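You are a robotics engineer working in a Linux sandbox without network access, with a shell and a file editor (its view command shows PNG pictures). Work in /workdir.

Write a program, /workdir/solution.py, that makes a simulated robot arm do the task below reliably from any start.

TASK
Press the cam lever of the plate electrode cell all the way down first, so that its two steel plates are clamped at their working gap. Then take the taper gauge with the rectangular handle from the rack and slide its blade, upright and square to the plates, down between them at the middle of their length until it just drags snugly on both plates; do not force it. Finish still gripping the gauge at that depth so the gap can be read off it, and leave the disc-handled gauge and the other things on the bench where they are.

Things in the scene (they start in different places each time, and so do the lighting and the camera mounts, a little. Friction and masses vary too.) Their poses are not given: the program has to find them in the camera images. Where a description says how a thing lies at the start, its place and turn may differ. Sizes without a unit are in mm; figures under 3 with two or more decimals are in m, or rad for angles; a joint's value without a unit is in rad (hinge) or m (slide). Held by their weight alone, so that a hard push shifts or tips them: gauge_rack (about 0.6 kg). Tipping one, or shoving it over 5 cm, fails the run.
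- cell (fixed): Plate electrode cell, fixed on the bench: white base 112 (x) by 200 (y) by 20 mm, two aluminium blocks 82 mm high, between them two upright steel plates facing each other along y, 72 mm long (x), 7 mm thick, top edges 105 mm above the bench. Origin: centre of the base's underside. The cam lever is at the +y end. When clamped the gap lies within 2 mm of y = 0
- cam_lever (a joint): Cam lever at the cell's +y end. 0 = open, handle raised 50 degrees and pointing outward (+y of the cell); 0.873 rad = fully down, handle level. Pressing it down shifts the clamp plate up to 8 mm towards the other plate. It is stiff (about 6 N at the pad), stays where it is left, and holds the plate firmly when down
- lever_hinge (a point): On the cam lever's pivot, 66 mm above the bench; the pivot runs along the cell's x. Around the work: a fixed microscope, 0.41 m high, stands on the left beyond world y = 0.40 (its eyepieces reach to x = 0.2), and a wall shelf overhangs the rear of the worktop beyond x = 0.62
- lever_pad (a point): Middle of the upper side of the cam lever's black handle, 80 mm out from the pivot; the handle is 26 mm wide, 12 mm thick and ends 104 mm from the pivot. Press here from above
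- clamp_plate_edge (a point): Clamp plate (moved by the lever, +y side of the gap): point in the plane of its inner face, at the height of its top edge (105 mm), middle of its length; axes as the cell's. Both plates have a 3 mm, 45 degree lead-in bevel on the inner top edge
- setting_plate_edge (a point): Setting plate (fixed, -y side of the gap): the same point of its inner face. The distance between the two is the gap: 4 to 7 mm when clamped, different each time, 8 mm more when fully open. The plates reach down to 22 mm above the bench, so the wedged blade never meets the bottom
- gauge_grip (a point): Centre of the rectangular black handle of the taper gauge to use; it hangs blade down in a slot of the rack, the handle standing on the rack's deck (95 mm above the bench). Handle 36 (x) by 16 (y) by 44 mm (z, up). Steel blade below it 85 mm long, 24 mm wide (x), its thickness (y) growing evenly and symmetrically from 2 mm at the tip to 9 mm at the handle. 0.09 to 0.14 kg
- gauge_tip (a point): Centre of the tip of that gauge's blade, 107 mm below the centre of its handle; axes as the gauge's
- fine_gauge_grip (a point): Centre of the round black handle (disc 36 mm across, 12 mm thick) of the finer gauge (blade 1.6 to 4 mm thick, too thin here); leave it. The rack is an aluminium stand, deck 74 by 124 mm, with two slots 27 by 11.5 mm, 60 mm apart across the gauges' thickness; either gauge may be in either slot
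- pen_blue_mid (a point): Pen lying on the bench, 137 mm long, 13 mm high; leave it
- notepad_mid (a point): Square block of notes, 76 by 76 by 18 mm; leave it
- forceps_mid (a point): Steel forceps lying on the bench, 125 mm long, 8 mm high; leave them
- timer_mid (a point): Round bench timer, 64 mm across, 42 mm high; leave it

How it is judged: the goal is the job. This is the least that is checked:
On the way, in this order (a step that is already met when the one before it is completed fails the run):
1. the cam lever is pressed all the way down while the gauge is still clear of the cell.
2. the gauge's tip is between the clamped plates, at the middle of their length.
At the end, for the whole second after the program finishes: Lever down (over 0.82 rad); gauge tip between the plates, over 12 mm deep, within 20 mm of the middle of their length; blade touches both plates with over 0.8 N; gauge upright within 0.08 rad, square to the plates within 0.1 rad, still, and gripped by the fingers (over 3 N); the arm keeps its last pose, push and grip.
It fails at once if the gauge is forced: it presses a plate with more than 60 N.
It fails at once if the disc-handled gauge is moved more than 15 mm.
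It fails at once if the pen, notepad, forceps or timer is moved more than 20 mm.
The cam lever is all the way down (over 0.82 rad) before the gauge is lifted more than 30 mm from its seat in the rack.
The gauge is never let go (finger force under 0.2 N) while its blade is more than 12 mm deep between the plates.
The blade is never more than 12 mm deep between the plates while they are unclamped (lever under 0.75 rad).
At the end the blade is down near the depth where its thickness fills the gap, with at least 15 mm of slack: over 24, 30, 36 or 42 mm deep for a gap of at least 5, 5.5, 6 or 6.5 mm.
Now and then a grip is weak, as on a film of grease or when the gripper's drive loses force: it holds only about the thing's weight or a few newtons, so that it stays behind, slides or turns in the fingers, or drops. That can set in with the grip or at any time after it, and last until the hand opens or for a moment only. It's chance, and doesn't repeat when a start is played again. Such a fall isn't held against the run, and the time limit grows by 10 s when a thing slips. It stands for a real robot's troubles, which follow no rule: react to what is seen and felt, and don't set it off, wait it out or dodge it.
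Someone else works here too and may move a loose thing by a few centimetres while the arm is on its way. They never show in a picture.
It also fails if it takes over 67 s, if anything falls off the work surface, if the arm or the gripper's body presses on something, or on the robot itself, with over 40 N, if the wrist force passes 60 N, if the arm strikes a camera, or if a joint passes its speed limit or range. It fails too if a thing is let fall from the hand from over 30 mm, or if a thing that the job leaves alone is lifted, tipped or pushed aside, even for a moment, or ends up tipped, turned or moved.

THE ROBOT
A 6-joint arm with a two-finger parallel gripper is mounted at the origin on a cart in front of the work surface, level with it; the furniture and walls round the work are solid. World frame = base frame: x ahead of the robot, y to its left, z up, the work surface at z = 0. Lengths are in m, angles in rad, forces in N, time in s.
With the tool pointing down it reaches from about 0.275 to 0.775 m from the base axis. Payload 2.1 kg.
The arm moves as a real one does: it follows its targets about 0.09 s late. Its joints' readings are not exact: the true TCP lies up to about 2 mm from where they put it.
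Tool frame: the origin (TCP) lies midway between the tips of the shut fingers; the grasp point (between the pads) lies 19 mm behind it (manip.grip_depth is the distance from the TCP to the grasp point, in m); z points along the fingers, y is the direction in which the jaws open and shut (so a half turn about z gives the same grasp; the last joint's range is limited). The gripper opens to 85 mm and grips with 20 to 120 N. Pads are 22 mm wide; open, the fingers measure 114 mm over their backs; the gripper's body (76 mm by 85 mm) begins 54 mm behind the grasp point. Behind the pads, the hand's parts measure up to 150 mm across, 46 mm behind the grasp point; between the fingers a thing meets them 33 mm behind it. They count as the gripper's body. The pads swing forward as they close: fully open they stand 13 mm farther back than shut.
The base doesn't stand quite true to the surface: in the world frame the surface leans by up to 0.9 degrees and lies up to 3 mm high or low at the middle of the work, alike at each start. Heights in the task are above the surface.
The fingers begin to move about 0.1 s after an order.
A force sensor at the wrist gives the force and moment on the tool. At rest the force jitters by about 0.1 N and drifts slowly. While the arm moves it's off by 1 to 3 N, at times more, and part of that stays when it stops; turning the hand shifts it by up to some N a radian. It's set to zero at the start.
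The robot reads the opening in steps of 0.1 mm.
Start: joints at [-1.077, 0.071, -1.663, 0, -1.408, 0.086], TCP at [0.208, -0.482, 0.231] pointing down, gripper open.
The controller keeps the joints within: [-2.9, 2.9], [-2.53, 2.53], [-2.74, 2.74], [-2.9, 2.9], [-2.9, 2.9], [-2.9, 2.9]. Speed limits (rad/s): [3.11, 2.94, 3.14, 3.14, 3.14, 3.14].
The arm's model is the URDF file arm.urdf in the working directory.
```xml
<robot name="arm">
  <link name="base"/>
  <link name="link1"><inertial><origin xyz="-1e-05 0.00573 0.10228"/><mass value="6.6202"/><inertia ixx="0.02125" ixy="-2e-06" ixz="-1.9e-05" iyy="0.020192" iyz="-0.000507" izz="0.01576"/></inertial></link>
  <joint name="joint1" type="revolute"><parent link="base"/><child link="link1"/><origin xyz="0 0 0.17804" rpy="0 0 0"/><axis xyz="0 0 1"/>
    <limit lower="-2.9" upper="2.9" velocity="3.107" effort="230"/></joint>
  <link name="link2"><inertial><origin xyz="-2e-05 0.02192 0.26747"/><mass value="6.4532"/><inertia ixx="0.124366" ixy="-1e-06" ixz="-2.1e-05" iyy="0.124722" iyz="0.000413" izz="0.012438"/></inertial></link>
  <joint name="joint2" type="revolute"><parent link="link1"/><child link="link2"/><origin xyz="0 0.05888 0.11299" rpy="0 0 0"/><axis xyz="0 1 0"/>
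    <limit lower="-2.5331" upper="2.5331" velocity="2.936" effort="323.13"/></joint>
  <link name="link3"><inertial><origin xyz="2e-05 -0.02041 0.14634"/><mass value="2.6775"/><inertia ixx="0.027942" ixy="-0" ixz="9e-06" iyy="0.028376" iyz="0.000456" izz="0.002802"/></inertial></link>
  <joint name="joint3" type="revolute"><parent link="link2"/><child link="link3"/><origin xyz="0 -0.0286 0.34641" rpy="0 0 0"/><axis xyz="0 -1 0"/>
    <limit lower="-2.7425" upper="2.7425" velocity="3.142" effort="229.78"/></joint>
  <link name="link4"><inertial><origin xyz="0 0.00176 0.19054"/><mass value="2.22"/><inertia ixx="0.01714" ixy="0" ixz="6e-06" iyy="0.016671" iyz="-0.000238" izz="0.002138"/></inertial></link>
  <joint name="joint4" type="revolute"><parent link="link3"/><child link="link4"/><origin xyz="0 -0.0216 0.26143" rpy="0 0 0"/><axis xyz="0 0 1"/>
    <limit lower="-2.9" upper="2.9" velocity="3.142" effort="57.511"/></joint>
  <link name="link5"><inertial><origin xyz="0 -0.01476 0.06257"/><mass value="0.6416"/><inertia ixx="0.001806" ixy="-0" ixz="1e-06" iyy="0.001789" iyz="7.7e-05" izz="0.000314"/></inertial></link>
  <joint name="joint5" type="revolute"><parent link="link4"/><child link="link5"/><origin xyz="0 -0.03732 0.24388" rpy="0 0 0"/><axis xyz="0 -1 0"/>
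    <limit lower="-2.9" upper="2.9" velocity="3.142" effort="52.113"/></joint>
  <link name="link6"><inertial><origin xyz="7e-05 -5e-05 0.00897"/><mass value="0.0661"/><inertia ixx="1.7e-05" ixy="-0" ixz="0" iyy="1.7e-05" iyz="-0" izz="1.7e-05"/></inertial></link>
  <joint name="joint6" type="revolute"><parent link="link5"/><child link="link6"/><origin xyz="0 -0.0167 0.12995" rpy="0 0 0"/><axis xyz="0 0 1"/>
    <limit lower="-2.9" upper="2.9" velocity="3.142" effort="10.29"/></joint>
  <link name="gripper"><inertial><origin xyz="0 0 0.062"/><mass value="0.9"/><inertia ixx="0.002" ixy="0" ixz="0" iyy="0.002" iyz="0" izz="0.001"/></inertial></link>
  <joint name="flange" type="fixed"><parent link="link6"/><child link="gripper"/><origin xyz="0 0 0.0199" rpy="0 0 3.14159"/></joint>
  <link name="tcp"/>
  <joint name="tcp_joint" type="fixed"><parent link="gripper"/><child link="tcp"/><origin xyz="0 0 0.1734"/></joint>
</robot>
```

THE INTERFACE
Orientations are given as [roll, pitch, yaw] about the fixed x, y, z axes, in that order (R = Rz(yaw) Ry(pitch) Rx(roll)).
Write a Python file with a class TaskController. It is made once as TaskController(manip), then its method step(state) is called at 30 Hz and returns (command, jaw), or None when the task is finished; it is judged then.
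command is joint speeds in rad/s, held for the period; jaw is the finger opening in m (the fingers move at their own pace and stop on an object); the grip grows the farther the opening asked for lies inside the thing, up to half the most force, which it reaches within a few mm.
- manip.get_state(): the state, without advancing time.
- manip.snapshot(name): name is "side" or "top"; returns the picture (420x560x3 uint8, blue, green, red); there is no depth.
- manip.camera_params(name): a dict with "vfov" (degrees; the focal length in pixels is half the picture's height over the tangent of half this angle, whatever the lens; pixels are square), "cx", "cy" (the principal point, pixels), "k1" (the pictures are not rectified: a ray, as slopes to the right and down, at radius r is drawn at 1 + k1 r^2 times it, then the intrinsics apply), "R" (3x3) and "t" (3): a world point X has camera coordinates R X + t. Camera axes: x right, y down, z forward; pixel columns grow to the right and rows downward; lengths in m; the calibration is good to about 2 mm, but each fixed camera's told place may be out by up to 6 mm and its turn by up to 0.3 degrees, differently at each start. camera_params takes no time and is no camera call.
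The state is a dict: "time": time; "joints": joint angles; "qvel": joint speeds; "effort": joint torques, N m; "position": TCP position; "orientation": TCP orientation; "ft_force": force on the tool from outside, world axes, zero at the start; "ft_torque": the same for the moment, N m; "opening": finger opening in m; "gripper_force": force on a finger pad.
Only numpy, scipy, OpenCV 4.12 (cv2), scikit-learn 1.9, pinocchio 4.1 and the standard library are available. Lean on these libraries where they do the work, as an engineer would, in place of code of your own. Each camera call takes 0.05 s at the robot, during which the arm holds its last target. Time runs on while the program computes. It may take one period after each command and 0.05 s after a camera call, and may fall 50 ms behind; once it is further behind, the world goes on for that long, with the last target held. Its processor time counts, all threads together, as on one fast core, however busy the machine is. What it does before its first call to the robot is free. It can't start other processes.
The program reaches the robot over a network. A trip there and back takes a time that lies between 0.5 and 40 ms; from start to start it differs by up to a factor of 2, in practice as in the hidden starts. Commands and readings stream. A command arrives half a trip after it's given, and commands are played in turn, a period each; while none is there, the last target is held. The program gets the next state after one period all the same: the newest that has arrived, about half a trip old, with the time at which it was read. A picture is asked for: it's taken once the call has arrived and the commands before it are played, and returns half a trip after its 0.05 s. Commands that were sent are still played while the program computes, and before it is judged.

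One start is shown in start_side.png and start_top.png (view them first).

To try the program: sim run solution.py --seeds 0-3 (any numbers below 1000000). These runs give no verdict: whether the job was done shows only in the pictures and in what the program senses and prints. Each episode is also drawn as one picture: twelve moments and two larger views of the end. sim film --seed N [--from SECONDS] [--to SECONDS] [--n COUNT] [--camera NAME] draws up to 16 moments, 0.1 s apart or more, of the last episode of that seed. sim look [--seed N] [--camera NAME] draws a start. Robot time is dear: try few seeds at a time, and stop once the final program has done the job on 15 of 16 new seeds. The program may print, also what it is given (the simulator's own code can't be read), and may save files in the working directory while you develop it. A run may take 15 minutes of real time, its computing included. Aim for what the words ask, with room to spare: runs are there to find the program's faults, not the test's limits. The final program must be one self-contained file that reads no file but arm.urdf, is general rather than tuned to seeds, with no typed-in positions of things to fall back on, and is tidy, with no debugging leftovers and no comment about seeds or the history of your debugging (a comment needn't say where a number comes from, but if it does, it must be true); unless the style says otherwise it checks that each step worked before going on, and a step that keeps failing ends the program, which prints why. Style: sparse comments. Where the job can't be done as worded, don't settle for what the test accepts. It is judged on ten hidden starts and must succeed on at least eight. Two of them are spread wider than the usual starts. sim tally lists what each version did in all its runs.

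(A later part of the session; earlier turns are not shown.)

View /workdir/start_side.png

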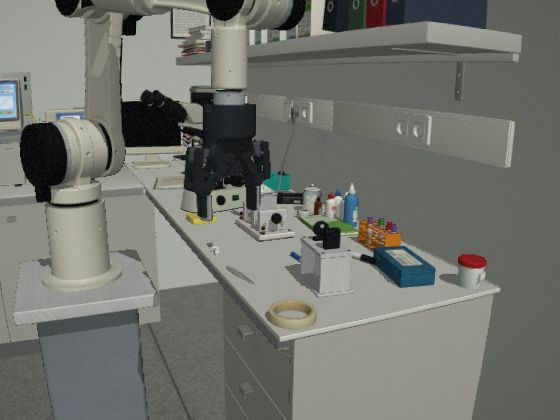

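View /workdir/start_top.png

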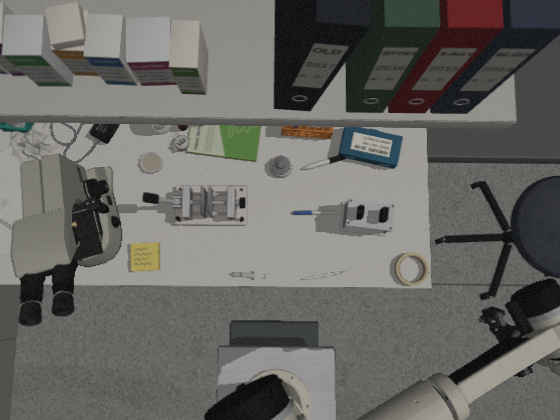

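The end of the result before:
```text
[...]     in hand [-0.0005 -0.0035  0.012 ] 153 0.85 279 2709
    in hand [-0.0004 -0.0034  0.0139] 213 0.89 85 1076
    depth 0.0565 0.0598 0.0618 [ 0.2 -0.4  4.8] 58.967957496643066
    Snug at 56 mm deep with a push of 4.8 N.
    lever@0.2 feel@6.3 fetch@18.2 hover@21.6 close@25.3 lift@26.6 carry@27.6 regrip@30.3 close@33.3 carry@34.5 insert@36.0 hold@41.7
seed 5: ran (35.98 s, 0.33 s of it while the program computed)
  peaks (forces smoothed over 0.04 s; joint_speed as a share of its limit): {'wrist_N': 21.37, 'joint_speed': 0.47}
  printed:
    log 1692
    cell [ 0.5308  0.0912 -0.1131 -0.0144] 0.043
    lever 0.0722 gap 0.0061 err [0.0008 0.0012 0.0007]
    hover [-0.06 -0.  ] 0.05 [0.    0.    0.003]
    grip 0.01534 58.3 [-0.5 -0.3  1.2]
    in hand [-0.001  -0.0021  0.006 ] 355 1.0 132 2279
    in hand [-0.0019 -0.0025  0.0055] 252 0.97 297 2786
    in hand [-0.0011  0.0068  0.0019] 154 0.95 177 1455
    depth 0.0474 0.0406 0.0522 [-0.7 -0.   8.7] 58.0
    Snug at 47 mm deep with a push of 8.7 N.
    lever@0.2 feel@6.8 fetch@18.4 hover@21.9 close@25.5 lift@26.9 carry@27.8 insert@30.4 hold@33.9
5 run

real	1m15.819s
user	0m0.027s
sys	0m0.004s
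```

```bash
cd /workdir; cat > dev/t.py <<'E'
from th import *
ims=[]
for f in sorted(glob.glob('dev/logs/*.pics')):
    P=[p for p in load(f) if p[1]=='top']
    ims.append(np.hstack([P[0][2][140:300,120:440],P[1][2][140:300,120:440]]))
ims+= [ims[0]*0]*(-len(ims)%3)
cv2.imwrite('dev/b.png',np.vstack([np.hstack(ims[i:i+3]) for i in range(0,len(ims),3)]))
E
python3 dev/t.py; sh dev/mk.sh '{"5991":("insert",3.5,800,0.016,1),"9900":("insert",3.3,800,0.01602,1)}'; sim run dbg.py --seeds 1-2 | grep -v "drawn\|rack -\?1"; python3 dev/plot.py 5991 29 45
```

View /workdir/dev/b.png

View /workdir/dev/a.png

```text
seed 1: ran (36.59 s, 0.23 s of it while the program computed)
  peaks (forces smoothed over 0.04 s; joint_speed as a share of its limit): {'wrist_N': 21.76, 'joint_speed': 0.5}
  printed:
    log 5991
    cell [ 0.4692  0.1033 -0.1485  0.0195] 0.064
    lever 0.0727 gap 0.0059 err [ 0.0039 -0.0066  0.0006]
    hover [-0.02  0.01] 0.05 [0.00150502 0.         0.00409817]
    grip 0.01534 58.3 [-0.3  0.1  0.8]
    in hand [-0.0002 -0.001  -0.0032] 111 1.0 159 2274
    in hand [-0.0004 -0.0021 -0.0091] 160 0.89 322 2904
    in hand [-0.001   0.0015 -0.0066] 194 0.94 164 1453
    depth 0.0459 0.0443 0.0503 [0.2 0.6 4.5] 58.0
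    Snug at 46 mm deep with a push of 4.5 N.
    lever@0.2 feel@6.7 fetch@18.2 hover@21.6 close@25.3 lift@26.7 carry@27.6 insert@30.2 hold@34.6
seed 2: ran (36.41 s, 0.28 s of it while the program computed)
  peaks (forces smoothed over 0.04 s; joint_speed as a share of its limit): {'wrist_N': 20.29, 'joint_speed': 0.49}
  printed:
    log 9900
    cell [ 0.4848  0.1139 -0.2451  0.0822] 0.146
    lever 0.0725 gap 0.0051 err [-0.0058  0.0002  0.0008]
    hover [ 0.01 -0.01] 0.06 [0.    0.    0.003]
    grip 0.01534 58.3 [-0.2 -0.1  0.1]
    in hand [-0.0001 -0.0003  0.0003] 120 1.0 128 1965
    in hand [-0.0006 -0.0012  0.0136] 183 0.66 316 2852
    in hand [ 0.0003 -0.0008 -0.0013] 95 0.7 168 1479
    depth 0.0387 0.0395 0.0401 [0.2 0.3 3. ] 58.0
    Snug at 39 mm deep with a push of 3.0 N.
    lever@0.1 feel@6.5 fetch@17.4 hover@20.8 close@24.4 lift@25.8 carry@26.7 insert@29.3 hold@34.4
2 run
```

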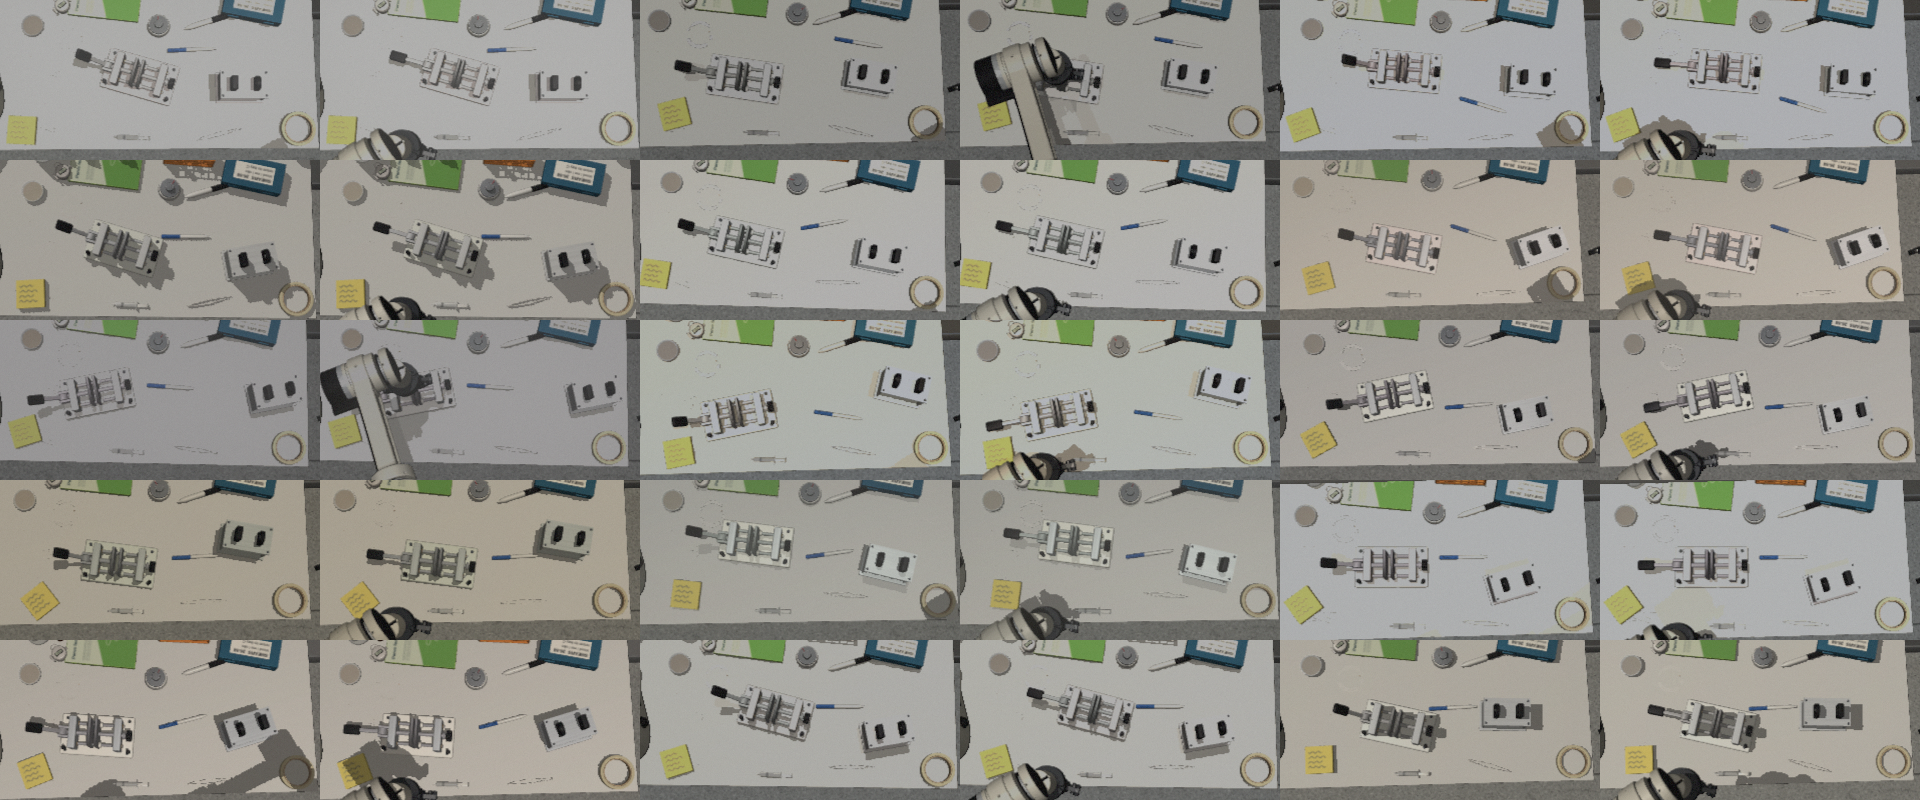

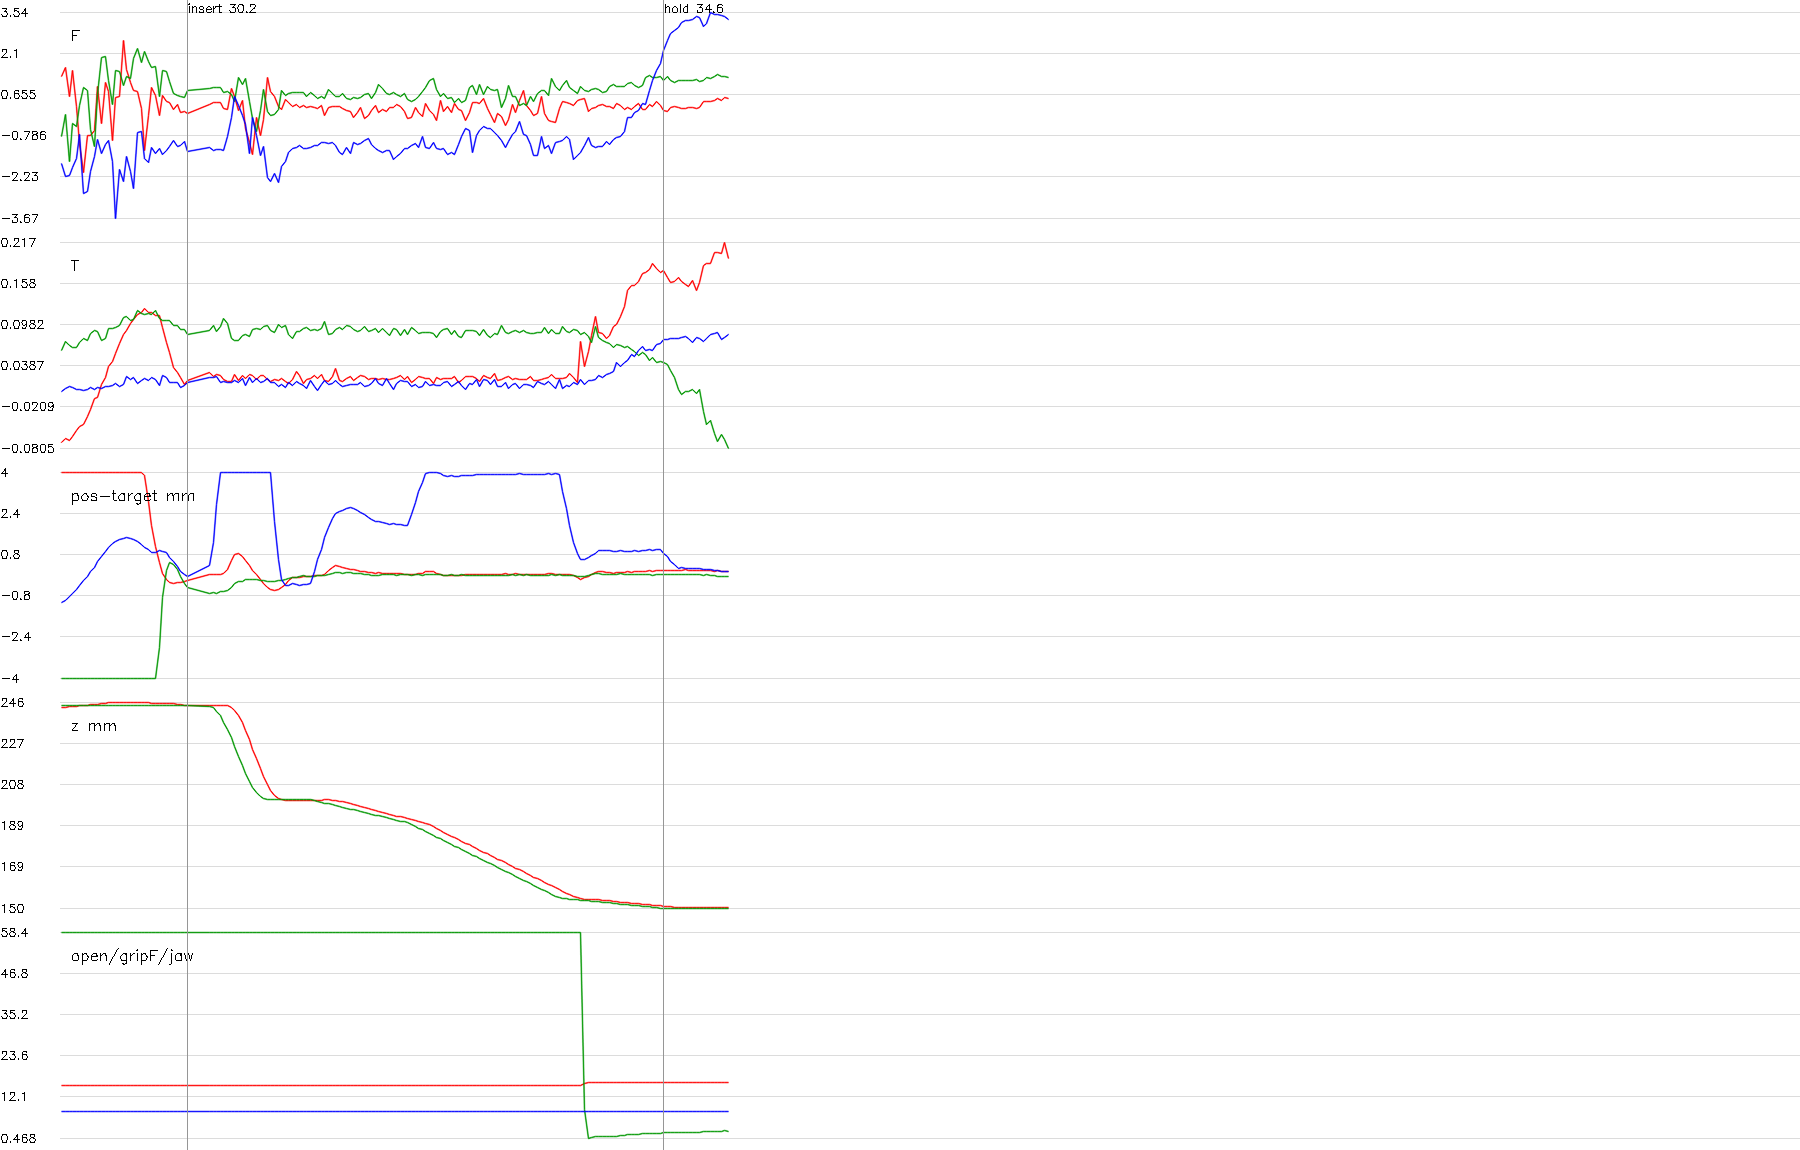

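```bash
cd /workdir; python3 - <<'E'
s=open('dev/p3_task.py').read()
a=s.index("        while push()[2] < SNUG_PUSH:");b=s.index("        grip = self.see_grip([cell.world")
s=s[:a]+'''        for _ in range(3):
            while push()[2] < SNUG_PUSH:
                depth = entry[2] - arm.position[2]
                if not self.holding() or arm.grip_force < (FIRM_GRIP if depth < snug - 0.01 else LEAST_GRIP):
                    raise Retry("the grip gave way on the way down")
                if depth > min(snug + 0.02, BLADE_LENGTH - 0.004):
                    raise Retry("the blade found no resistance")
                speed = 0.012 if depth < BEVEL else 0.025 if depth < snug - 0.014 else 0.005
                arm.target = arm.target - speed * DT * UP
                arm.give_way(push(), cell.axes[1])
                yield
            self.mark("hold")  # DBG
            for _ in range(round(0.6 / DT)):
                arm.give_way(push(), cell.axes[1])
                yield
            if push()[2] > SNUG_PUSH / 2:
                break
        else:
            raise Retry("the blade does not stay snug")

'''+s[b:]
s=s.replace('''        if push()[2] < SNUG_PUSH / 2:
            raise Retry("the blade is not snug")
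''','')
s=s.replace('''        print(f"Snug at {depth * 1000:.0f} mm deep with a push of {push()[2]:.1f} N.")''',
'''        print(f"Snug about {depth * 1000:.0f} mm deep ({snug * 1000:.0f} expected from the gap): "
              f"push {push()[2]:.1f} N, sideways {abs(push() @ cell.axes[1]):.1f} N, grip {arm.grip_force:.0f} N.")''')
s=s.replace('''        self.background = None
''','''        self.seen_cell = self.cell = None  # the cell's frame as seen, and as corrected by touch
        self.lever = self.gap = None
        self.true_grip = self.grip = None  # the gauge's pose in the hand as meant, and as believed
        self.background = self.side_shift = None
''')
s=s.replace("PAD_HALF_WIDTH * np.sin(back) + 0.003]","PAD_HALF_WIDTH * np.sin(back) + TIP_CLEARANCE]").replace("- hold[2] + 0.003]","- hold[2] + TIP_CLEARANCE]")
s=s.replace('''        self.side_shift = rack.side_shift + np.subtract(*self.background.project(np.array([rack.gauge.origin, gauge.origin])))
''','''        project = self.background.project
        self.side_shift = rack.side_shift + project(rack.gauge.origin) - project(gauge.origin)
''')
s=s.replace('''        shift, turn = np.abs(place(slip, [0, 0, HANDLE[2] / 2]) - HANDLE[2] / 2 * UP).max(), pin.log3(slip.rotation)[1]
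        if shift > 0.007 or abs(turn) > 0.04 or arm.grip_force < FIRM_GRIP:
            self.grip = grip
            yield from self.regrip()
            raise Retry(f"took a new grip: the gauge had slid {shift * 1000:.0f} mm and turned {turn:.2f} rad, or was loose")
''','''        middle = HANDLE[2] / 2 * UP
        slide, turn = np.abs(place(slip, middle) - middle).max(), abs(pin.log3(slip.rotation)[1])
        if slide > MOST_SLIDE or turn > MOST_TURN or arm.grip_force < FIRM_GRIP:
            fault = f"slid {slide * 1000:.0f} mm, turned {turn:.2f} rad, gripped with {arm.grip_force:.0f} N"
            self.grip = grip
            yield from self.regrip()
            raise Retry(f"the gauge needed a new grip ({fault})")
''')
s=s.replace("if slide < 0.007 and","if slide < MOST_SLIDE and")
s=s.replace('''        yield from arm.move(above, cell.world([0, 0, PLATE_TOP + corner[2] + 0.002]), rotation=hand_down(cell.yaw, back))
''','''        yield from arm.move(above, cell.world([0, 0, PLATE_TOP + corner[2] + 0.002]),
                            rotation=hand_down(cell.yaw, back))
''')
open('dev/p3_task.py','w').write(s)
s=open('dev/p1_vision.py').read()
s=s.replace("SNUG_PUSH = 3.0\n","MOST_SLIDE, MOST_TURN = 0.007, 0.04\nTIP_CLEARANCE = 0.003\nSNUG_PUSH = 3.0\n")
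s=s.replace('''    (x, y), misfit = top.fit(handle, [0.0, 0.0], [0.003, 0.003], top.pixels_near(handle(-0.015, 0) + handle(0.015, 0), 1))
''','''    pixels = top.pixels_near(handle(-0.015, 0) + handle(0.015, 0), 1)
    (x, y), misfit = top.fit(handle, [0.0, 0.0], [0.003, 0.003], pixels)
''')
s=s.replace("def fit(self, model, guess, scale, pixels, shift=0):","def fit(self, model, guess, scale, pixels):").replace("self.silhouette(model(*p), pixels, shift) - seen, guess","self.silhouette(model(*p), pixels) - seen, guess")
s=s.replace("def match(self, parts, reach, shift=np.zeros(2)):","def match(self, parts, reach, shift=0):")
s=s.replace("cell, border = 0.003, 66","pitch, border = 0.003, 66").replace("0.66, cell)","0.66, pitch)").replace("0.36, cell)","0.36, pitch)").replace("+ cell * np","+ pitch * np").replace(".T / cell)",".T / pitch)")
open('dev/p1_vision.py','w').write(s)
E
sh dev/mk.sh; cat solution.py; awk 'length>120' solution.py; OMP_NUM_THREADS=1 python3 dev/tv.py | head -4
```

```text
"""Clamp the plate electrode cell and slide the taper gauge into its gap until it is snug.

The cameras give rough poses, the fingers feel out the plates, and wrist force ends each approach.
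"""
import itertools
import os
from collections import deque, namedtuple

import cv2
import numpy as np
import pinocchio as pin
from scipy.optimize import least_squares, minimize

cv2.setNumThreads(1)

DT = 1 / 30
UP = np.array([0.0, 0.0, 1.0])

PLATE_TOP, PLATE_HALF_LENGTH, PLATE_THICKNESS, BEVEL = 0.105, 0.036, 0.007, 0.003
BLOCK_TOP = np.array([0.0, -0.061, 0.082])
HINGE = np.array([0.0, 0.086, 0.066])
LEVER_TRAVEL, LEVER_HALF_THICKNESS = 0.873, 0.006
DECK, SLOT_OFFSET = 0.095, 0.030
HANDLE = np.array([0.036, 0.016, 0.044])
BLADE_LENGTH, BLADE_WIDTH, BLADE_TIP, BLADE_ROOT = 0.085, 0.024, 0.002, 0.009
PAD_HALF_WIDTH = 0.011
SHELF_X, MICROSCOPE_Y = 0.62, 0.40

LOOKOUT = np.array([0.32, 0.16, 0.22])  # with the hand here, both cameras see the cell and the rack
JAW_OPEN, JAW_SHUT = 0.042, 0.008
FIRM_GRIP, LEAST_GRIP = 20.0, 4.0
MOST_SLIDE, MOST_TURN = 0.007, 0.04
TIP_CLEARANCE = 0.003
SNUG_PUSH = 3.0


class Failure(Exception):
    """The job can't go on."""


class Retry(Exception):
    """A step did not work and is worth another try."""


def rot(axis, angle):
    return pin.utils.rotate(axis, float(angle))


class Frame(namedtuple("Frame", "origin yaw")):
    """An upright frame in the world."""

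    @property
    def axes(self):
        return rot("z", self.yaw).T

    def world(self, points):
        return np.asarray(points) @ self.axes + self.origin

    def local(self, points):
        return (points - self.origin) @ self.axes.T

    def shifted(self, offset):
        return Frame(self.world(offset), self.yaw)


# ---------------------------------------------------------------- vision

def box(centre, size):
    return np.array(list(itertools.product((-0.5, 0.5), repeat=3))) * size + centre


def cylinder(centre, radius, length, axis):
    a = np.linspace(0, 2 * np.pi, 16, endpoint=False)
    ring = radius * np.c_[np.cos(a), np.sin(a)]
    return np.vstack([np.insert(ring, axis, end * length, axis=1) for end in (-0.5, 0.5)]) + centre


def lever_point(angle, points):
    """Lever coordinates (y along the handle) to cell coordinates."""
    return np.asarray(points) @ rot("x", LEVER_TRAVEL - angle).T + HINGE


LEVER_HANDLE = box([0, 0.083, 0], [0.025, 0.042, 0.012])
CELL_FITTINGS = [cylinder([0, -0.0906, 0.0606], 0.015, 0.016, 1)] + [
    cylinder([-0.041, y, 0.034], 0.0056, 0.017, 2) for y in (-0.087, 0.087)]
GAUGE_HANDLE = box([0, 0, HANDLE[2] / 2], HANDLE - 0.001)
DISC_HANDLE = [cylinder([0, 0, 0.0255], 0.018, 0.012, 1), box([0, 0, 0.004], [0.033, 0.013, 0.008])]


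def cell_parts(x, y, yaw, lever):
    frame = Frame(np.array([x, y, 0]), yaw)
    return [frame.world(p) for p in [lever_point(lever, LEVER_HANDLE)] + CELL_FITTINGS]


def rack_parts(x, y, yaw, slot):
    frame, offset = Frame(np.array([x, y, DECK]), yaw), np.array([0, slot * SLOT_OFFSET, 0])
    return [frame.world(GAUGE_HANDLE + offset)] + [frame.world(p - offset) for p in DISC_HANDLE]


class View:
    """A picture with its camera model; `dark` is 1 on black plastic and 0 elsewhere."""

    def __init__(self, image, params):
        self.image = np.asarray(image, np.float32)
        self.R, self.t = np.asarray(params["R"]), np.asarray(params["t"])
        self.k1, self.centre = params["k1"], np.array([params["cx"], params["cy"]])
        self.focal = self.image.shape[0] / 2 / np.tan(np.radians(params["vfov"]) / 2)
        b, g, r = cv2.split(self.image)
        value = cv2.max(cv2.max(b, g), r)
        x, y, w, h = cv2.boundingRect(self.project(box([0.47, 0, 0.05], [0.3, 0.8, 0.1])).astype(np.int32))
        black, bench = np.percentile(value[max(y, 0):y + h, max(x, 0):x + w], [1, 60])
        self.dark = np.clip((0.38 - (value - black) / (bench - black)) / 0.25, 0, 1).astype(np.float32)

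    def project(self, points):
        c = points @ self.R.T + self.t
        ray = c[..., :2] / c[..., 2:]
        return ray * (1 + self.k1 * (ray ** 2).sum(-1, keepdims=True)) * self.focal + self.centre

    def pixels_near(self, parts, margin, shift=0):
        mask = np.zeros(self.dark.shape, np.uint8)
        for part in parts:
            cv2.fillConvexPoly(mask, cv2.convexHull(np.rint(self.project(part) + shift).astype(np.int32)), 1)
        mask = cv2.dilate(mask, np.ones((2 * margin + 1,) * 2, np.uint8))
        return cv2.findNonZero(mask)[:, 0] if mask.any() else np.zeros((1, 2), int)

    def silhouette(self, parts, pixels, shift=0, shrink=0.3):
        """How much of each pixel the convex parts cover; by default shrunk as the dark patches are."""
        distances = []
        for part in parts:
            points = self.project(part) + shift
            hull = points[cv2.convexHull(points.astype(np.float32), returnPoints=False)[:, 0]]
            edge = np.roll(hull, -1, axis=0) - hull
            normal = edge[:, ::-1] * [1, -1] / (np.linalg.norm(edge, axis=1, keepdims=True) + 1e-9)
            distances.append((normal @ pixels.T - (normal * hull).sum(1)[:, None]).max(0))
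        return np.clip(0.5 - (np.min(distances, axis=0) + shrink) / 1.2, 0, 1)

    def fit(self, model, guess, scale, pixels):
        """Fit model(*parameters) to the dark pixels; returns the parameters and the relative misfit."""
        seen = self.dark[pixels[:, 1], pixels[:, 0]]
        result = least_squares(lambda p: self.silhouette(model(*p), pixels) - seen, guess,
                               x_scale=scale, ftol=1e-3, max_nfev=12)
        return result.x, 2 * result.cost / max((result.fun + seen).sum(), 1)

    def match(self, parts, reach, shift=0):
        """The picture shift, within `reach` pixels of `shift`, that lays the parts best on the dark pixels."""
        pixels = self.pixels_near(parts, 2, shift)
        weights = 2 * self.silhouette(parts, pixels, shift) - 1
        padded = np.pad(self.dark, reach)
        steps = np.array(list(itertools.product(range(-reach, reach + 1), repeat=2)))
        spots = pixels + steps[:, None] + reach
        step = steps[np.argmax(padded[spots[..., 1], spots[..., 0]] @ weights)]
        seen = padded[pixels[:, 1] + step[1] + reach, pixels[:, 0] + step[0] + reach]
        result = least_squares(lambda s: self.silhouette(parts, pixels, shift + s) - seen, [0.0, 0.0],
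                               ftol=1e-3, max_nfev=6)
        return shift + step + result.x, 2 * result.cost / max((result.fun + seen).sum(), 1)

    def search(self, features, yaws):
        """The (x, y, yaw) on the bench at which the weighted (x, y, z, weight) features are darkest."""
        pitch, border = 0.003, 66
        xs, ys = np.arange(0.28, 0.66, pitch), np.arange(-0.46, 0.36, pitch)
        grid = np.stack(np.meshgrid(xs[0] + pitch * np.arange(-border, len(xs) + border),
                                    ys[0] + pitch * np.arange(-border, len(ys) + border), indexing="ij"), -1)
        smooth, layers = cv2.GaussianBlur(self.dark, (0, 0), 0.8), {}
        for z in np.unique(features[:, 2]):
            pixels = self.project(np.insert(grid, 2, z, axis=2)).astype(np.float32)
            layers[z] = cv2.remap(smooth, pixels, None, cv2.INTER_LINEAR)
        best = (-np.inf, None)
        for yaw in yaws:
            offsets = np.rint(features[:, :3] @ rot("z", yaw).T / pitch).astype(int) + border
            score = sum(w * layers[z][i:i + len(xs), j:j + len(ys)]
                        for (i, j, _), (z, w) in zip(offsets, features[:, 2:].tolist()))
            i, j = np.unravel_index(np.argmax(score), score.shape)
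            if score[i, j] > best[0]:
                best = (score[i, j], [xs[i], ys[j], yaw])
        return best[1]


def spot(x, y, z, inner, outer):
    """Search features for a dark patch with a light surround."""
    return ([(x + a * inner[0], y + b * inner[1], z, 0.5) for a in (-1, 1) for b in (-1, 1)]
            + [(x + a * outer[0], y + b * outer[1], z, -0.5) for a, b in ((1, 0), (-1, 0), (0, 1), (0, -1))])


def find_cell(top):
    """The cell's frame and the lever's angle."""
    features = (spot(0, 0.146, 0.125, (0.006, 0.006), (0.022, 0.034))
                + spot(0, -0.091, 0.060, (0.007, 0.002), (0.024, 0.018))
                + [(-0.041, y, 0.034, 1.0) for y in (-0.087, 0.087)]
                + [(x, y, 0.034, -0.5) for x in (-0.062, -0.025) for y in (-0.087, 0.087)])
    pose = top.search(np.array(features), np.arange(-1.2, 1.21, 0.04)) + [0.1]
    pose, misfit = top.fit(cell_parts, pose, [0.001, 0.001, 0.01, 0.02], top.pixels_near(cell_parts(*pose), 4))
    if misfit > 0.4:
        return None
    return Frame(np.array([pose[0], pose[1], 0]), pose[2]), pose[3]


Rack = namedtuple("Rack", "gauge parts side_shift")


def find_rack(top, side):
    """The gauge's frame (at the foot of its handle), both handles' shapes and their shift in the side view."""
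    features = [f for y in (-SLOT_OFFSET, SLOT_OFFSET) for f in spot(0, y, 0.118, (0.010, 0.003), (0.028, 0.020))]
    features += [(x, y, 0.118, -0.3) for x in (-0.02, 0.02) for y in (-0.052, 0, 0.052)]
    guess = top.search(np.array(features), np.arange(-1.2, 1.21, 0.08))
    pixels = top.pixels_near(rack_parts(*guess, 1) + rack_parts(*guess, -1), 2)
    options = []
    for slot in (-1, 1):
        pose, top_misfit = top.fit(lambda *p: rack_parts(*p, slot), guess, [0.001, 0.001, 0.01], pixels)
        parts = rack_parts(*pose, slot)
        shift, side_misfit = side.match(parts, 11)
        gauge = Frame(np.array([pose[0], pose[1], DECK]), pose[2]).shifted([0, slot * SLOT_OFFSET, 0])
        options.append((top_misfit + side_misfit, Rack(gauge, parts, shift)))
    misfit, rack = min(options, key=lambda option: option[0])
    return rack if misfit < 0.6 else None


def find_in_gap(top, cell, depth):
    """How far along the plates a gauge stands that is stuck between them, or None."""
    def handle(x, y):
        return [cell.world(GAUGE_HANDLE + [x, y, PLATE_TOP + BLADE_LENGTH - depth])]

    pixels = top.pixels_near(handle(-0.015, 0) + handle(0.015, 0), 1)
    (x, y), misfit = top.fit(handle, [0.0, 0.0], [0.003, 0.003], pixels)
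    return x if misfit < 0.5 and abs(y) < 0.006 else None


BLADE = np.vstack([box([0, 0, 0], [BLADE_WIDTH, BLADE_ROOT, 0]),
                   box([0, 0, -BLADE_LENGTH], [BLADE_WIDTH, BLADE_TIP, 0])])
FINGERS = box([0, 0, -0.025], [2 * PAD_HALF_WIDTH, 0.03, 0.05])


def place(pose, points):
    return np.asarray(points) @ pose.rotation.T + pose.translation


def find_in_hand(view, background, shift, hand, grip, hidden):
    """The gauge's pose in the hand, from how far it has slid and turned between the pads; None if it isn't seen.

    Handle and blade are drawn over the background picture; the pixels of the `hidden` shapes are left out.
    """
    def moved(x, z, turn):
        pivot = np.array([0, 0, -0.015])
        return pin.SE3(rot("y", turn), pivot - rot("y", turn) @ pivot + [x, 0, z]) * grip

    def covers(p, pixels):
        pose = hand * moved(*p)
        blade, handle = (view.silhouette([place(pose, shape)], pixels, shift, 0) for shape in (BLADE, GAUGE_HANDLE))
        return blade * (1 - handle), handle

    pixels = view.pixels_near([place(hand * grip, box([0, 0, -0.05], [0.13, 0.02, 0.16]))], 0, shift)
    pixels = pixels[view.silhouette([place(hand, FINGERS), *hidden], pixels, shift) == 0]
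    seen, empty = (v.image[pixels[:, 1], pixels[:, 0]] for v in (view, background))
    dark = view.dark[pixels[:, 1], pixels[:, 0]]
    changed = np.linalg.norm(seen - empty, axis=1) > 15

    def cost(p):
        blade, handle = covers(p, pixels)
        drawn = empty * (1 - blade - handle)[:, None]
        for cover, weight in ((blade, blade ** 3 * (1 - dark)), (handle, handle ** 3 * dark)):
            drawn = drawn + cover[:, None] * (weight @ seen) / (weight.sum() + 1e-6)
        error = ((drawn - seen) ** 2).sum(1) / 30 ** 2
        return np.log1p(error).sum() + 8 * np.log1p((p / [0.008, 0.015, 0.04]) ** 2).sum()

    starts = np.array(list(itertools.product([-0.008, 0, 0.008], np.arange(-0.01, 0.04, 0.01),
                                             np.arange(-0.4, 0.41, 0.1))))
    start = min(starts, key=cost)
    simplex = start + np.vstack([np.zeros(3), np.diag([0.003, 0.005, 0.04])])
    best = minimize(cost, start, method="Nelder-Mead", options={"initial_simplex": simplex, "maxfev": 80}).x
    cover = sum(covers(best, pixels)) > 0.5
    return moved(*best) if changed[cover].sum() > 0.25 * max(cover.sum(), 40) else None


# ---------------------------------------------------------------- motion

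def ease(s):
    s = min(max(s, 0.0), 1.0)
    return s ** 3 * (10 - 15 * s + 6 * s * s)


def tip_setback(opening):
    """How far the fingertips stand behind the TCP, from the swing of the finger links."""
    return 0.0569 - np.sqrt(0.0571 ** 2 - (opening / 2 - 0.005) ** 2)


def hand_down(yaw, back=0.0, right=0.0):
    """Fingers down, jaws along y of a frame of this yaw, the wrist leaning towards that frame's -x and -y."""
    return rot("z", yaw) @ rot("x", right) @ rot("y", -back) @ rot("x", np.pi)


def wrist_clearance(position, rotation):
    """Distance from the wrist housing, which juts out to the arm's left, to the shelf and to the microscope."""
    wrist = position[:2] - 0.323 * rotation[:2, 2]
    heading = np.arctan2(wrist[1], wrist[0]) + np.arcsin(0.045 / max(np.linalg.norm(wrist), 0.1))
    corners = box([0, 0.05, 0], [0.1, 0.16, 0]) @ rot("z", heading).T
    return np.array([SHELF_X, MICROSCOPE_Y]) - wrist - corners[:, :2].max(0)


def leans_for(*places):
    """The least (back, right) lean that keeps the wrist clear at each (position, yaw)."""
    leans = np.zeros(2)
    while leans.max() < 0.6:
        tight = np.min([wrist_clearance(p, hand_down(yaw, *leans)) for p, yaw in places], axis=0) < 0.025
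        if not tight.any():
            return leans
        leans += 0.02 * tight
    raise Failure("no room for the wrist beside the shelf or the microscope")


class Arm:
    """Steers the tool to `target` and `rotation`. The motions are generators that yield once a period."""

    def __init__(self):
        urdf = os.path.join(os.path.dirname(os.path.abspath(__file__)), "arm.urdf")
        self.model = pin.buildModelFromUrdf(urdf if os.path.exists(urdf) else "arm.urdf")
        self.data = self.model.createData()
        self.tcp = self.model.getFrameId("tcp")
        self.forces = deque(maxlen=4)
        self.q = None

    def sense(self, state):
        self.time, self.opening, self.grip_force = state["time"], state["opening"], state["gripper_force"]
        self.position, self.force = np.array(state["position"]), np.array(state["ft_force"])
        self.pose = pin.SE3(pin.rpy.rpyToMatrix(np.array(state["orientation"])), self.position)
        self.forces.append(self.force)
        if self.q is None:
            self.q, self.jaw = np.array(state["joints"], float), self.opening
            self.target, self.rotation = self.position.copy(), self.pose.rotation.copy()
< truncated lines 328-434 >
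...und = find_cell(self.look("top"))
        yield
        if found is None:
            raise Retry("the cell is not seen")
        self.seen_cell, self.lever = found
        self.cell = self.seen_cell

    def clamp(self):
        stop_height = yield from self.press_lever()
        yield from self.feel_plates()
        if stop_height - self.cell.origin[2] > HINGE[2] + LEVER_HALF_THICKNESS + 0.0035:
            raise Retry("the lever stopped short of its end")
        if not 0.003 < self.gap < 0.008:
            raise Retry(f"the plates feel {self.gap * 1000:.1f} mm apart")

    def press_lever(self):
        """Follow the lever's arc with the shut fingers down to its stop; returns the handle's height there."""
        arm, cell = self.arm, self.cell

        def pad(angle):
            return cell.world(lever_point(angle, [0, 0.080, LEVER_HALF_THICKNESS]))

        rotation = hand_down(cell.yaw, *leans_for((pad(0), cell.yaw), (pad(LEVER_TRAVEL), cell.yaw)))
        fingertips = box([0, 0, 0], [2 * PAD_HALF_WIDTH, 0.015, 0]) @ rotation.T

        def tcp(angle):
            normal = (lever_point(angle, UP) - HINGE) @ cell.axes
            return pad(angle) - normal * (fingertips @ normal).min()

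        arm.jaw, angle = 0.0, self.lever - 0.25
        above = tcp(angle) + 0.035 * UP
        yield from arm.move(np.r_[arm.target[:2], max(arm.target[2], above[2])], above, rotation=rotation)
        yield from arm.move(tcp(angle))
        zero = yield from arm.rest_force(0.2)
        while (arm.force - zero)[2] < 14 and np.linalg.norm(arm.force - zero) < 25:
            if angle > LEVER_TRAVEL + 0.2:
                yield from arm.move(arm.target + 0.09 * UP)
                raise Retry("the lever's stop was not felt")
            angle += (0.45 if angle < LEVER_TRAVEL - 0.13 else 0.11) * DT
            arm.target = tcp(angle)
            yield
        height = arm.position[2] + fingertips[:, 2].min()
        if abs(height - pad(LEVER_TRAVEL)[2]) > 0.012:
            yield from arm.move(arm.target + 0.06 * UP)
            raise Retry("the fingers stuck on the way down with the lever")
        self.cell = cell.shifted([0, 0, height - pad(LEVER_TRAVEL)[2]])
        return height

    def feel_plates(self):
        """Touch the plates' outer faces, their near ends and their top, which gives the cell's place and the gap."""
        arm, cell = self.arm, self.cell
        x, y, _ = cell.axes
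        back = leans_for((cell.origin, cell.yaw))[0]
        corner = PAD_HALF_WIDTH * np.array([np.cos(back), 0, np.sin(back)])

        def touch(direction, reach):
            contact = yield from arm.touch(direction, reach)
            if contact is None:
                yield from arm.move(arm.target + 0.04 * UP)
                raise Retry("the plates were not felt where they were seen")
            return contact

        above = cell.world([0, 0, PLATE_TOP + 0.02])
        yield from arm.rise(above[2], speed=0.35)
        arm.jaw = 0.054
        yield from arm.move(above, cell.world([0, 0, PLATE_TOP + corner[2] + 0.002]),
                            rotation=hand_down(cell.yaw, back))
        if not (yield from arm.lower(cell.origin[2] + PLATE_TOP - 0.011 - tip_setback(arm.jaw))):
            yield from arm.move(above)
            raise Retry("a finger came down on the plates")
        first = yield from touch(y, 0.038)
        opening = arm.opening
        yield from arm.move(arm.target - y * (opening - 0.026))
        second = yield from touch(-y, 0.014)
        self.gap = opening - (first - second) @ y - 2 * PLATE_THICKNESS
        cell = cell.shifted([0, cell.local((first + second) / 2)[1], 0])

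        clear, start = PLATE_TOP + corner[2] + 0.012, -PLATE_HALF_LENGTH - corner[0] - 0.017
        yield from arm.move(cell.world([0, 0, cell.local(arm.target)[2]]), cell.world([-0.01, 0, clear]))
        arm.jaw = 0.0
        yield from arm.move(cell.world([start, 0, clear]), cell.world([start, 0, PLATE_TOP - 0.008 - corner[2]]))
        contact = yield from touch(x, 0.038)
        cell = cell.shifted([cell.local(contact)[0] + corner[0] + PLATE_HALF_LENGTH, 0, 0])

        clear -= 0.004
        yield from arm.move(arm.target - 0.003 * x, np.r_[(arm.target - 0.003 * x)[:2], cell.origin[2] + clear],
                            cell.world([0, 0, clear - 0.002]))
        contact = yield from touch(-UP, 0.018)
        self.cell = cell.shifted([0, 0, cell.local(contact)[2] - corner[2] - PLATE_TOP])

    def measure(self):
        if not self.holding():
            yield from self.fetch()
        yield from self.bring_over_gap()
        yield from self.insert()

    def holding(self):
        return self.arm.jaw < HANDLE[1] and abs(self.arm.opening - HANDLE[1]) < 0.003

    def snug_depth(self):
        return BEVEL + BLADE_LENGTH * (self.gap - BLADE_TIP) / (BLADE_ROOT - BLADE_TIP)

    def fetch(self):
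        """Look for the gauge, in the rack or left behind in the gap, and take it."""
        arm, cell = self.arm, self.cell
        if arm.jaw > 0:
            arm.jaw = JAW_OPEN
            yield from arm.wait(0.3)
        yield from arm.rise(LOOKOUT[2], speed=0.35)
        arm.jaw = JAW_OPEN
        yield from arm.move(np.r_[LOOKOUT[:2], arm.target[2]], rotation=hand_down(cell.yaw))
        yield from arm.wait(0.1)
        top, side = self.look("top"), self.look("side")
        along = None if self.background is None else find_in_gap(top, self.seen_cell, self.snug_depth())
        if along is not None:
            yield from self.take_from_gap(along)
            return
        rack = find_rack(top, side)
        if rack is None:
            yield
            raise Retry("the gauge is neither in the rack nor in the gap")
        self.background = side
        yield from self.take_from_rack(rack)

    def hover(self, gauge):
        """Bring the open hand over a handle; returns the TCP's place in the gauge's frame for gripping it."""
        arm, cell = self.arm, self.cell
        back = leans_for((gauge.origin, gauge.yaw), (cell.origin, cell.yaw))[0]
        hold = np.array([0.015 * np.tan(back), 0, PAD_HALF_WIDTH * np.sin(back) + TIP_CLEARANCE])
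        self.true_grip = pin.SE3(hand_down(0, back), hold).inverse()
        above = gauge.world(hold + (HANDLE[2] + 0.03) * UP)
        yield from arm.rise(above[2] - 0.01)
        yield from arm.move(above, rotation=hand_down(gauge.yaw, back))
        return hold

    def straddle(self, gauge, hold, clearance):
        """Lower the fingers on both sides of the handle, feeling for its top on the way."""
        arm = self.arm
        yield from arm.move(gauge.world(hold + (HANDLE[2] + 0.001) * UP))
        if not (yield from arm.lower(arm.target[2] - 0.016)):
            raise Retry("a finger came down on a handle")
        yield from arm.move(gauge.world(hold + clearance * UP), speed=0.1)

    def take_from_rack(self, rack):
        arm = self.arm
        # The top camera is out by the same amount at the rack as it proved to be at the cell.
        gauge = Frame(rack.gauge.origin + self.cell.origin - self.seen_cell.origin, rack.gauge.yaw)
        hold = yield from self.hover(gauge)
        shift, misfit = self.look("side").match(rack.parts, 12, rack.side_shift)
        if np.linalg.norm(shift - rack.side_shift) > 1.5 or misfit > 0.45:
            raise Retry("the rack has been moved")
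        yield from self.straddle(gauge, hold, 0.003)
        contact = yield from arm.touch(-UP, 0.02)
        if contact is None:
            raise Retry("the rack's deck was not felt")
        gauge = gauge.shifted([0, 0, gauge.local(contact)[2] + tip_setback(arm.opening) - hold[2] + TIP_CLEARANCE])
        project = self.background.project
        self.side_shift = rack.side_shift + project(rack.gauge.origin) - project(gauge.origin)
        hidden = [part + gauge.origin - rack.gauge.origin for part in rack.parts]
        hidden.append(gauge.world(box([0, 0, -0.04], [0.08, 0.08, 0.08])))
        for _ in range(3):
            yield from arm.move(gauge.world(hold))
            yield from self.close(gauge.axes[1])
            if not self.holding():
                raise Retry("the fingers did not close on the handle")
            if arm.grip_force > FIRM_GRIP and (yield from self.test_lift(hidden)):
                return
            print(f"{arm.time:.1f} s: the grip is weak; gripping again")
            arm.jaw = JAW_OPEN
            yield from arm.wait(0.3)
        raise Retry("the grip stays weak")

    def take_from_gap(self, along):
        gauge = self.cell.shifted([along, 0, PLATE_TOP + BLADE_LENGTH - self.snug_depth()])
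        hold = yield from self.hover(gauge)
        yield from self.straddle(gauge, hold, 0.002)
        yield from self.close(gauge.axes[1])

    def close(self, axis):
        """Shut the fingers on the handle, letting the hand centre itself along the axis."""
        arm = self.arm
        arm.jaw = min(arm.jaw, 0.028)
        zero = yield from arm.rest_force(0.3)
        for _ in range(round((arm.jaw - HANDLE[1]) / 0.02 / DT) + 14):
            arm.jaw = max(arm.jaw - (0.02 if arm.jaw > HANDLE[1] - 0.002 else 0.06) * DT, JAW_SHUT)
            arm.give_way(arm.force - zero, axis)
            yield
        self.grip = self.true_grip

    def hand_for(self, frame, tip):
        """Position and rotation of the hand that hold the gauge upright in the frame with its tip there."""
        hand = pin.SE3(frame.axes.T, frame.world(tip) + BLADE_LENGTH * UP) * self.grip.inverse()
        return hand.translation.copy(), hand.rotation.copy()

    def see_grip(self, hidden=()):
        """The gauge's pose in the hand as the side camera shows it, or None."""
        if not self.holding():
            return None
        return find_in_hand(self.look("side"), self.background, self.side_shift, self.arm.pose, self.grip, hidden)

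    def test_lift(self, hidden):
        """Raise the gauge with its tip still in the slot. If it slips, set it down again and return False."""
        arm, start = self.arm, self.arm.target.copy()
        yield from arm.move(start + 0.07 * UP, speed=0.12)
        yield from arm.wait(0.15)
        grip = self.see_grip(hidden)
        if not self.holding():
            raise Retry("the gauge stayed behind")
        slide = HANDLE[2] if grip is None else max(-(self.grip.inverse() * grip).translation[2], 0)
        if slide < MOST_SLIDE and arm.grip_force > FIRM_GRIP:
            return True
        yield from arm.move(start + min(slide + 0.015, 0.07) * UP, speed=0.1)
        yield from arm.lower(start[2])
        if not self.holding():
            raise Retry("the gauge has dropped back")
        return False

    def bring_over_gap(self):
        """Carry the gauge over the plates and make sure that it sits true and firm in the fingers."""
        arm = self.arm
        over, rotation = self.hand_for(self.cell, [0, 0, PLATE_TOP + 0.05])
        yield from arm.rise(over[2], speed=0.12)
        if self.holding() and np.linalg.norm(over - arm.target) > 0.001:
            yield from arm.move(over, rotation=rotation, speed=0.28)
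        yield from arm.wait(0.2)
        grip = self.see_grip()
        if grip is None:
            raise Retry("the gauge is not seen in the hand")
        slip = self.true_grip.inverse() * grip
        middle = HANDLE[2] / 2 * UP
        slide, turn = np.abs(place(slip, middle) - middle).max(), abs(pin.log3(slip.rotation)[1])
        if slide > MOST_SLIDE or turn > MOST_TURN or arm.grip_force < FIRM_GRIP:
            fault = f"slid {slide * 1000:.0f} mm, turned {turn:.2f} rad, gripped with {arm.grip_force:.0f} N"
            self.grip = grip
            yield from self.regrip()
            raise Retry(f"the gauge needed a new grip ({fault})")

    def regrip(self):
        """Stand the gauge on its tip on the cell's block and take hold of it afresh."""
        arm, cell = self.arm, self.cell
        position, rotation = self.hand_for(cell, BLOCK_TOP)
        if wrist_clearance(position, rotation).min() < 0.005:
            raise Failure("the gauge has turned too far in the fingers to be stood up under the shelf")
        yield from arm.move(position + 0.06 * UP, position + 0.018 * UP, rotation=rotation, speed=0.15)
        yield from arm.lower(position[2] - 0.008)
        if not self.holding():
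            raise Retry("the gauge has dropped")
        arm.target = arm.target - 0.001 * UP
        arm.jaw = HANDLE[1] + 0.008
        yield from arm.wait(0.35)
        self.grip = self.true_grip
        position, rotation = self.hand_for(cell, BLOCK_TOP)
        yield from arm.move(position, rotation=rotation, speed=0.08)
        yield from self.close(cell.axes[1])

    def insert(self):
        """Lower the blade, yielding sideways, until both plates drag on it; then check where it has stopped."""
        arm, cell, snug = self.arm, self.cell, self.snug_depth()
        entry, rotation = self.hand_for(cell, [0, 0, PLATE_TOP])
        yield from arm.move(entry + 0.006 * UP, rotation=rotation, speed=0.1)
        zero = yield from arm.rest_force()

        def push():
            return np.mean(list(arm.forces)[-2:], axis=0) - zero

        for _ in range(3):
            while push()[2] < SNUG_PUSH:
                depth = entry[2] - arm.position[2]
                if not self.holding() or arm.grip_force < (FIRM_GRIP if depth < snug - 0.01 else LEAST_GRIP):
                    raise Retry("the grip gave way on the way down")
                if depth > min(snug + 0.02, BLADE_LENGTH - 0.004):
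                    raise Retry("the blade found no resistance")
                speed = 0.012 if depth < BEVEL else 0.025 if depth < snug - 0.014 else 0.005
                arm.target = arm.target - speed * DT * UP
                arm.give_way(push(), cell.axes[1])
                yield
            for _ in range(round(0.6 / DT)):
                arm.give_way(push(), cell.axes[1])
                yield
            if push()[2] > SNUG_PUSH / 2:
                break
        else:
            raise Retry("the blade does not stay snug")

        grip = self.see_grip([cell.world(box([0, 0, PLATE_TOP / 2], [0.1, 0.03, PLATE_TOP]))])
        if grip is None or arm.grip_force < LEAST_GRIP:
            raise Retry("the gauge is no longer held")
        gauge = arm.pose * grip
        depth = PLATE_TOP - cell.local(place(gauge, -BLADE_LENGTH * UP))[2]
        if depth < snug - 0.013:
            raise Retry("the blade caught above the depth that fills the gap")
        if gauge.rotation[2, 2] < np.cos(0.065):
            raise Retry("the gauge leans")
        print(f"Snug about {depth * 1000:.0f} mm deep ({snug * 1000:.0f} expected from the gap): "
              f"push {push()[2]:.1f} N, sideways {abs(push() @ cell.axes[1]):.1f} N, grip {arm.grip_force:.0f} N.")
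cell [ 0.4692  0.1033 -0.1485  0.0192] 0.06
rack -1 [ 0.5254 -0.2369 -0.2051] [6.2 3.3] 0.188 0.17
rack 1 [ 0.526  -0.2379 -0.2009] [6.2 3.2] 0.099 0.045
   t 0.01 0.05 0.05
```

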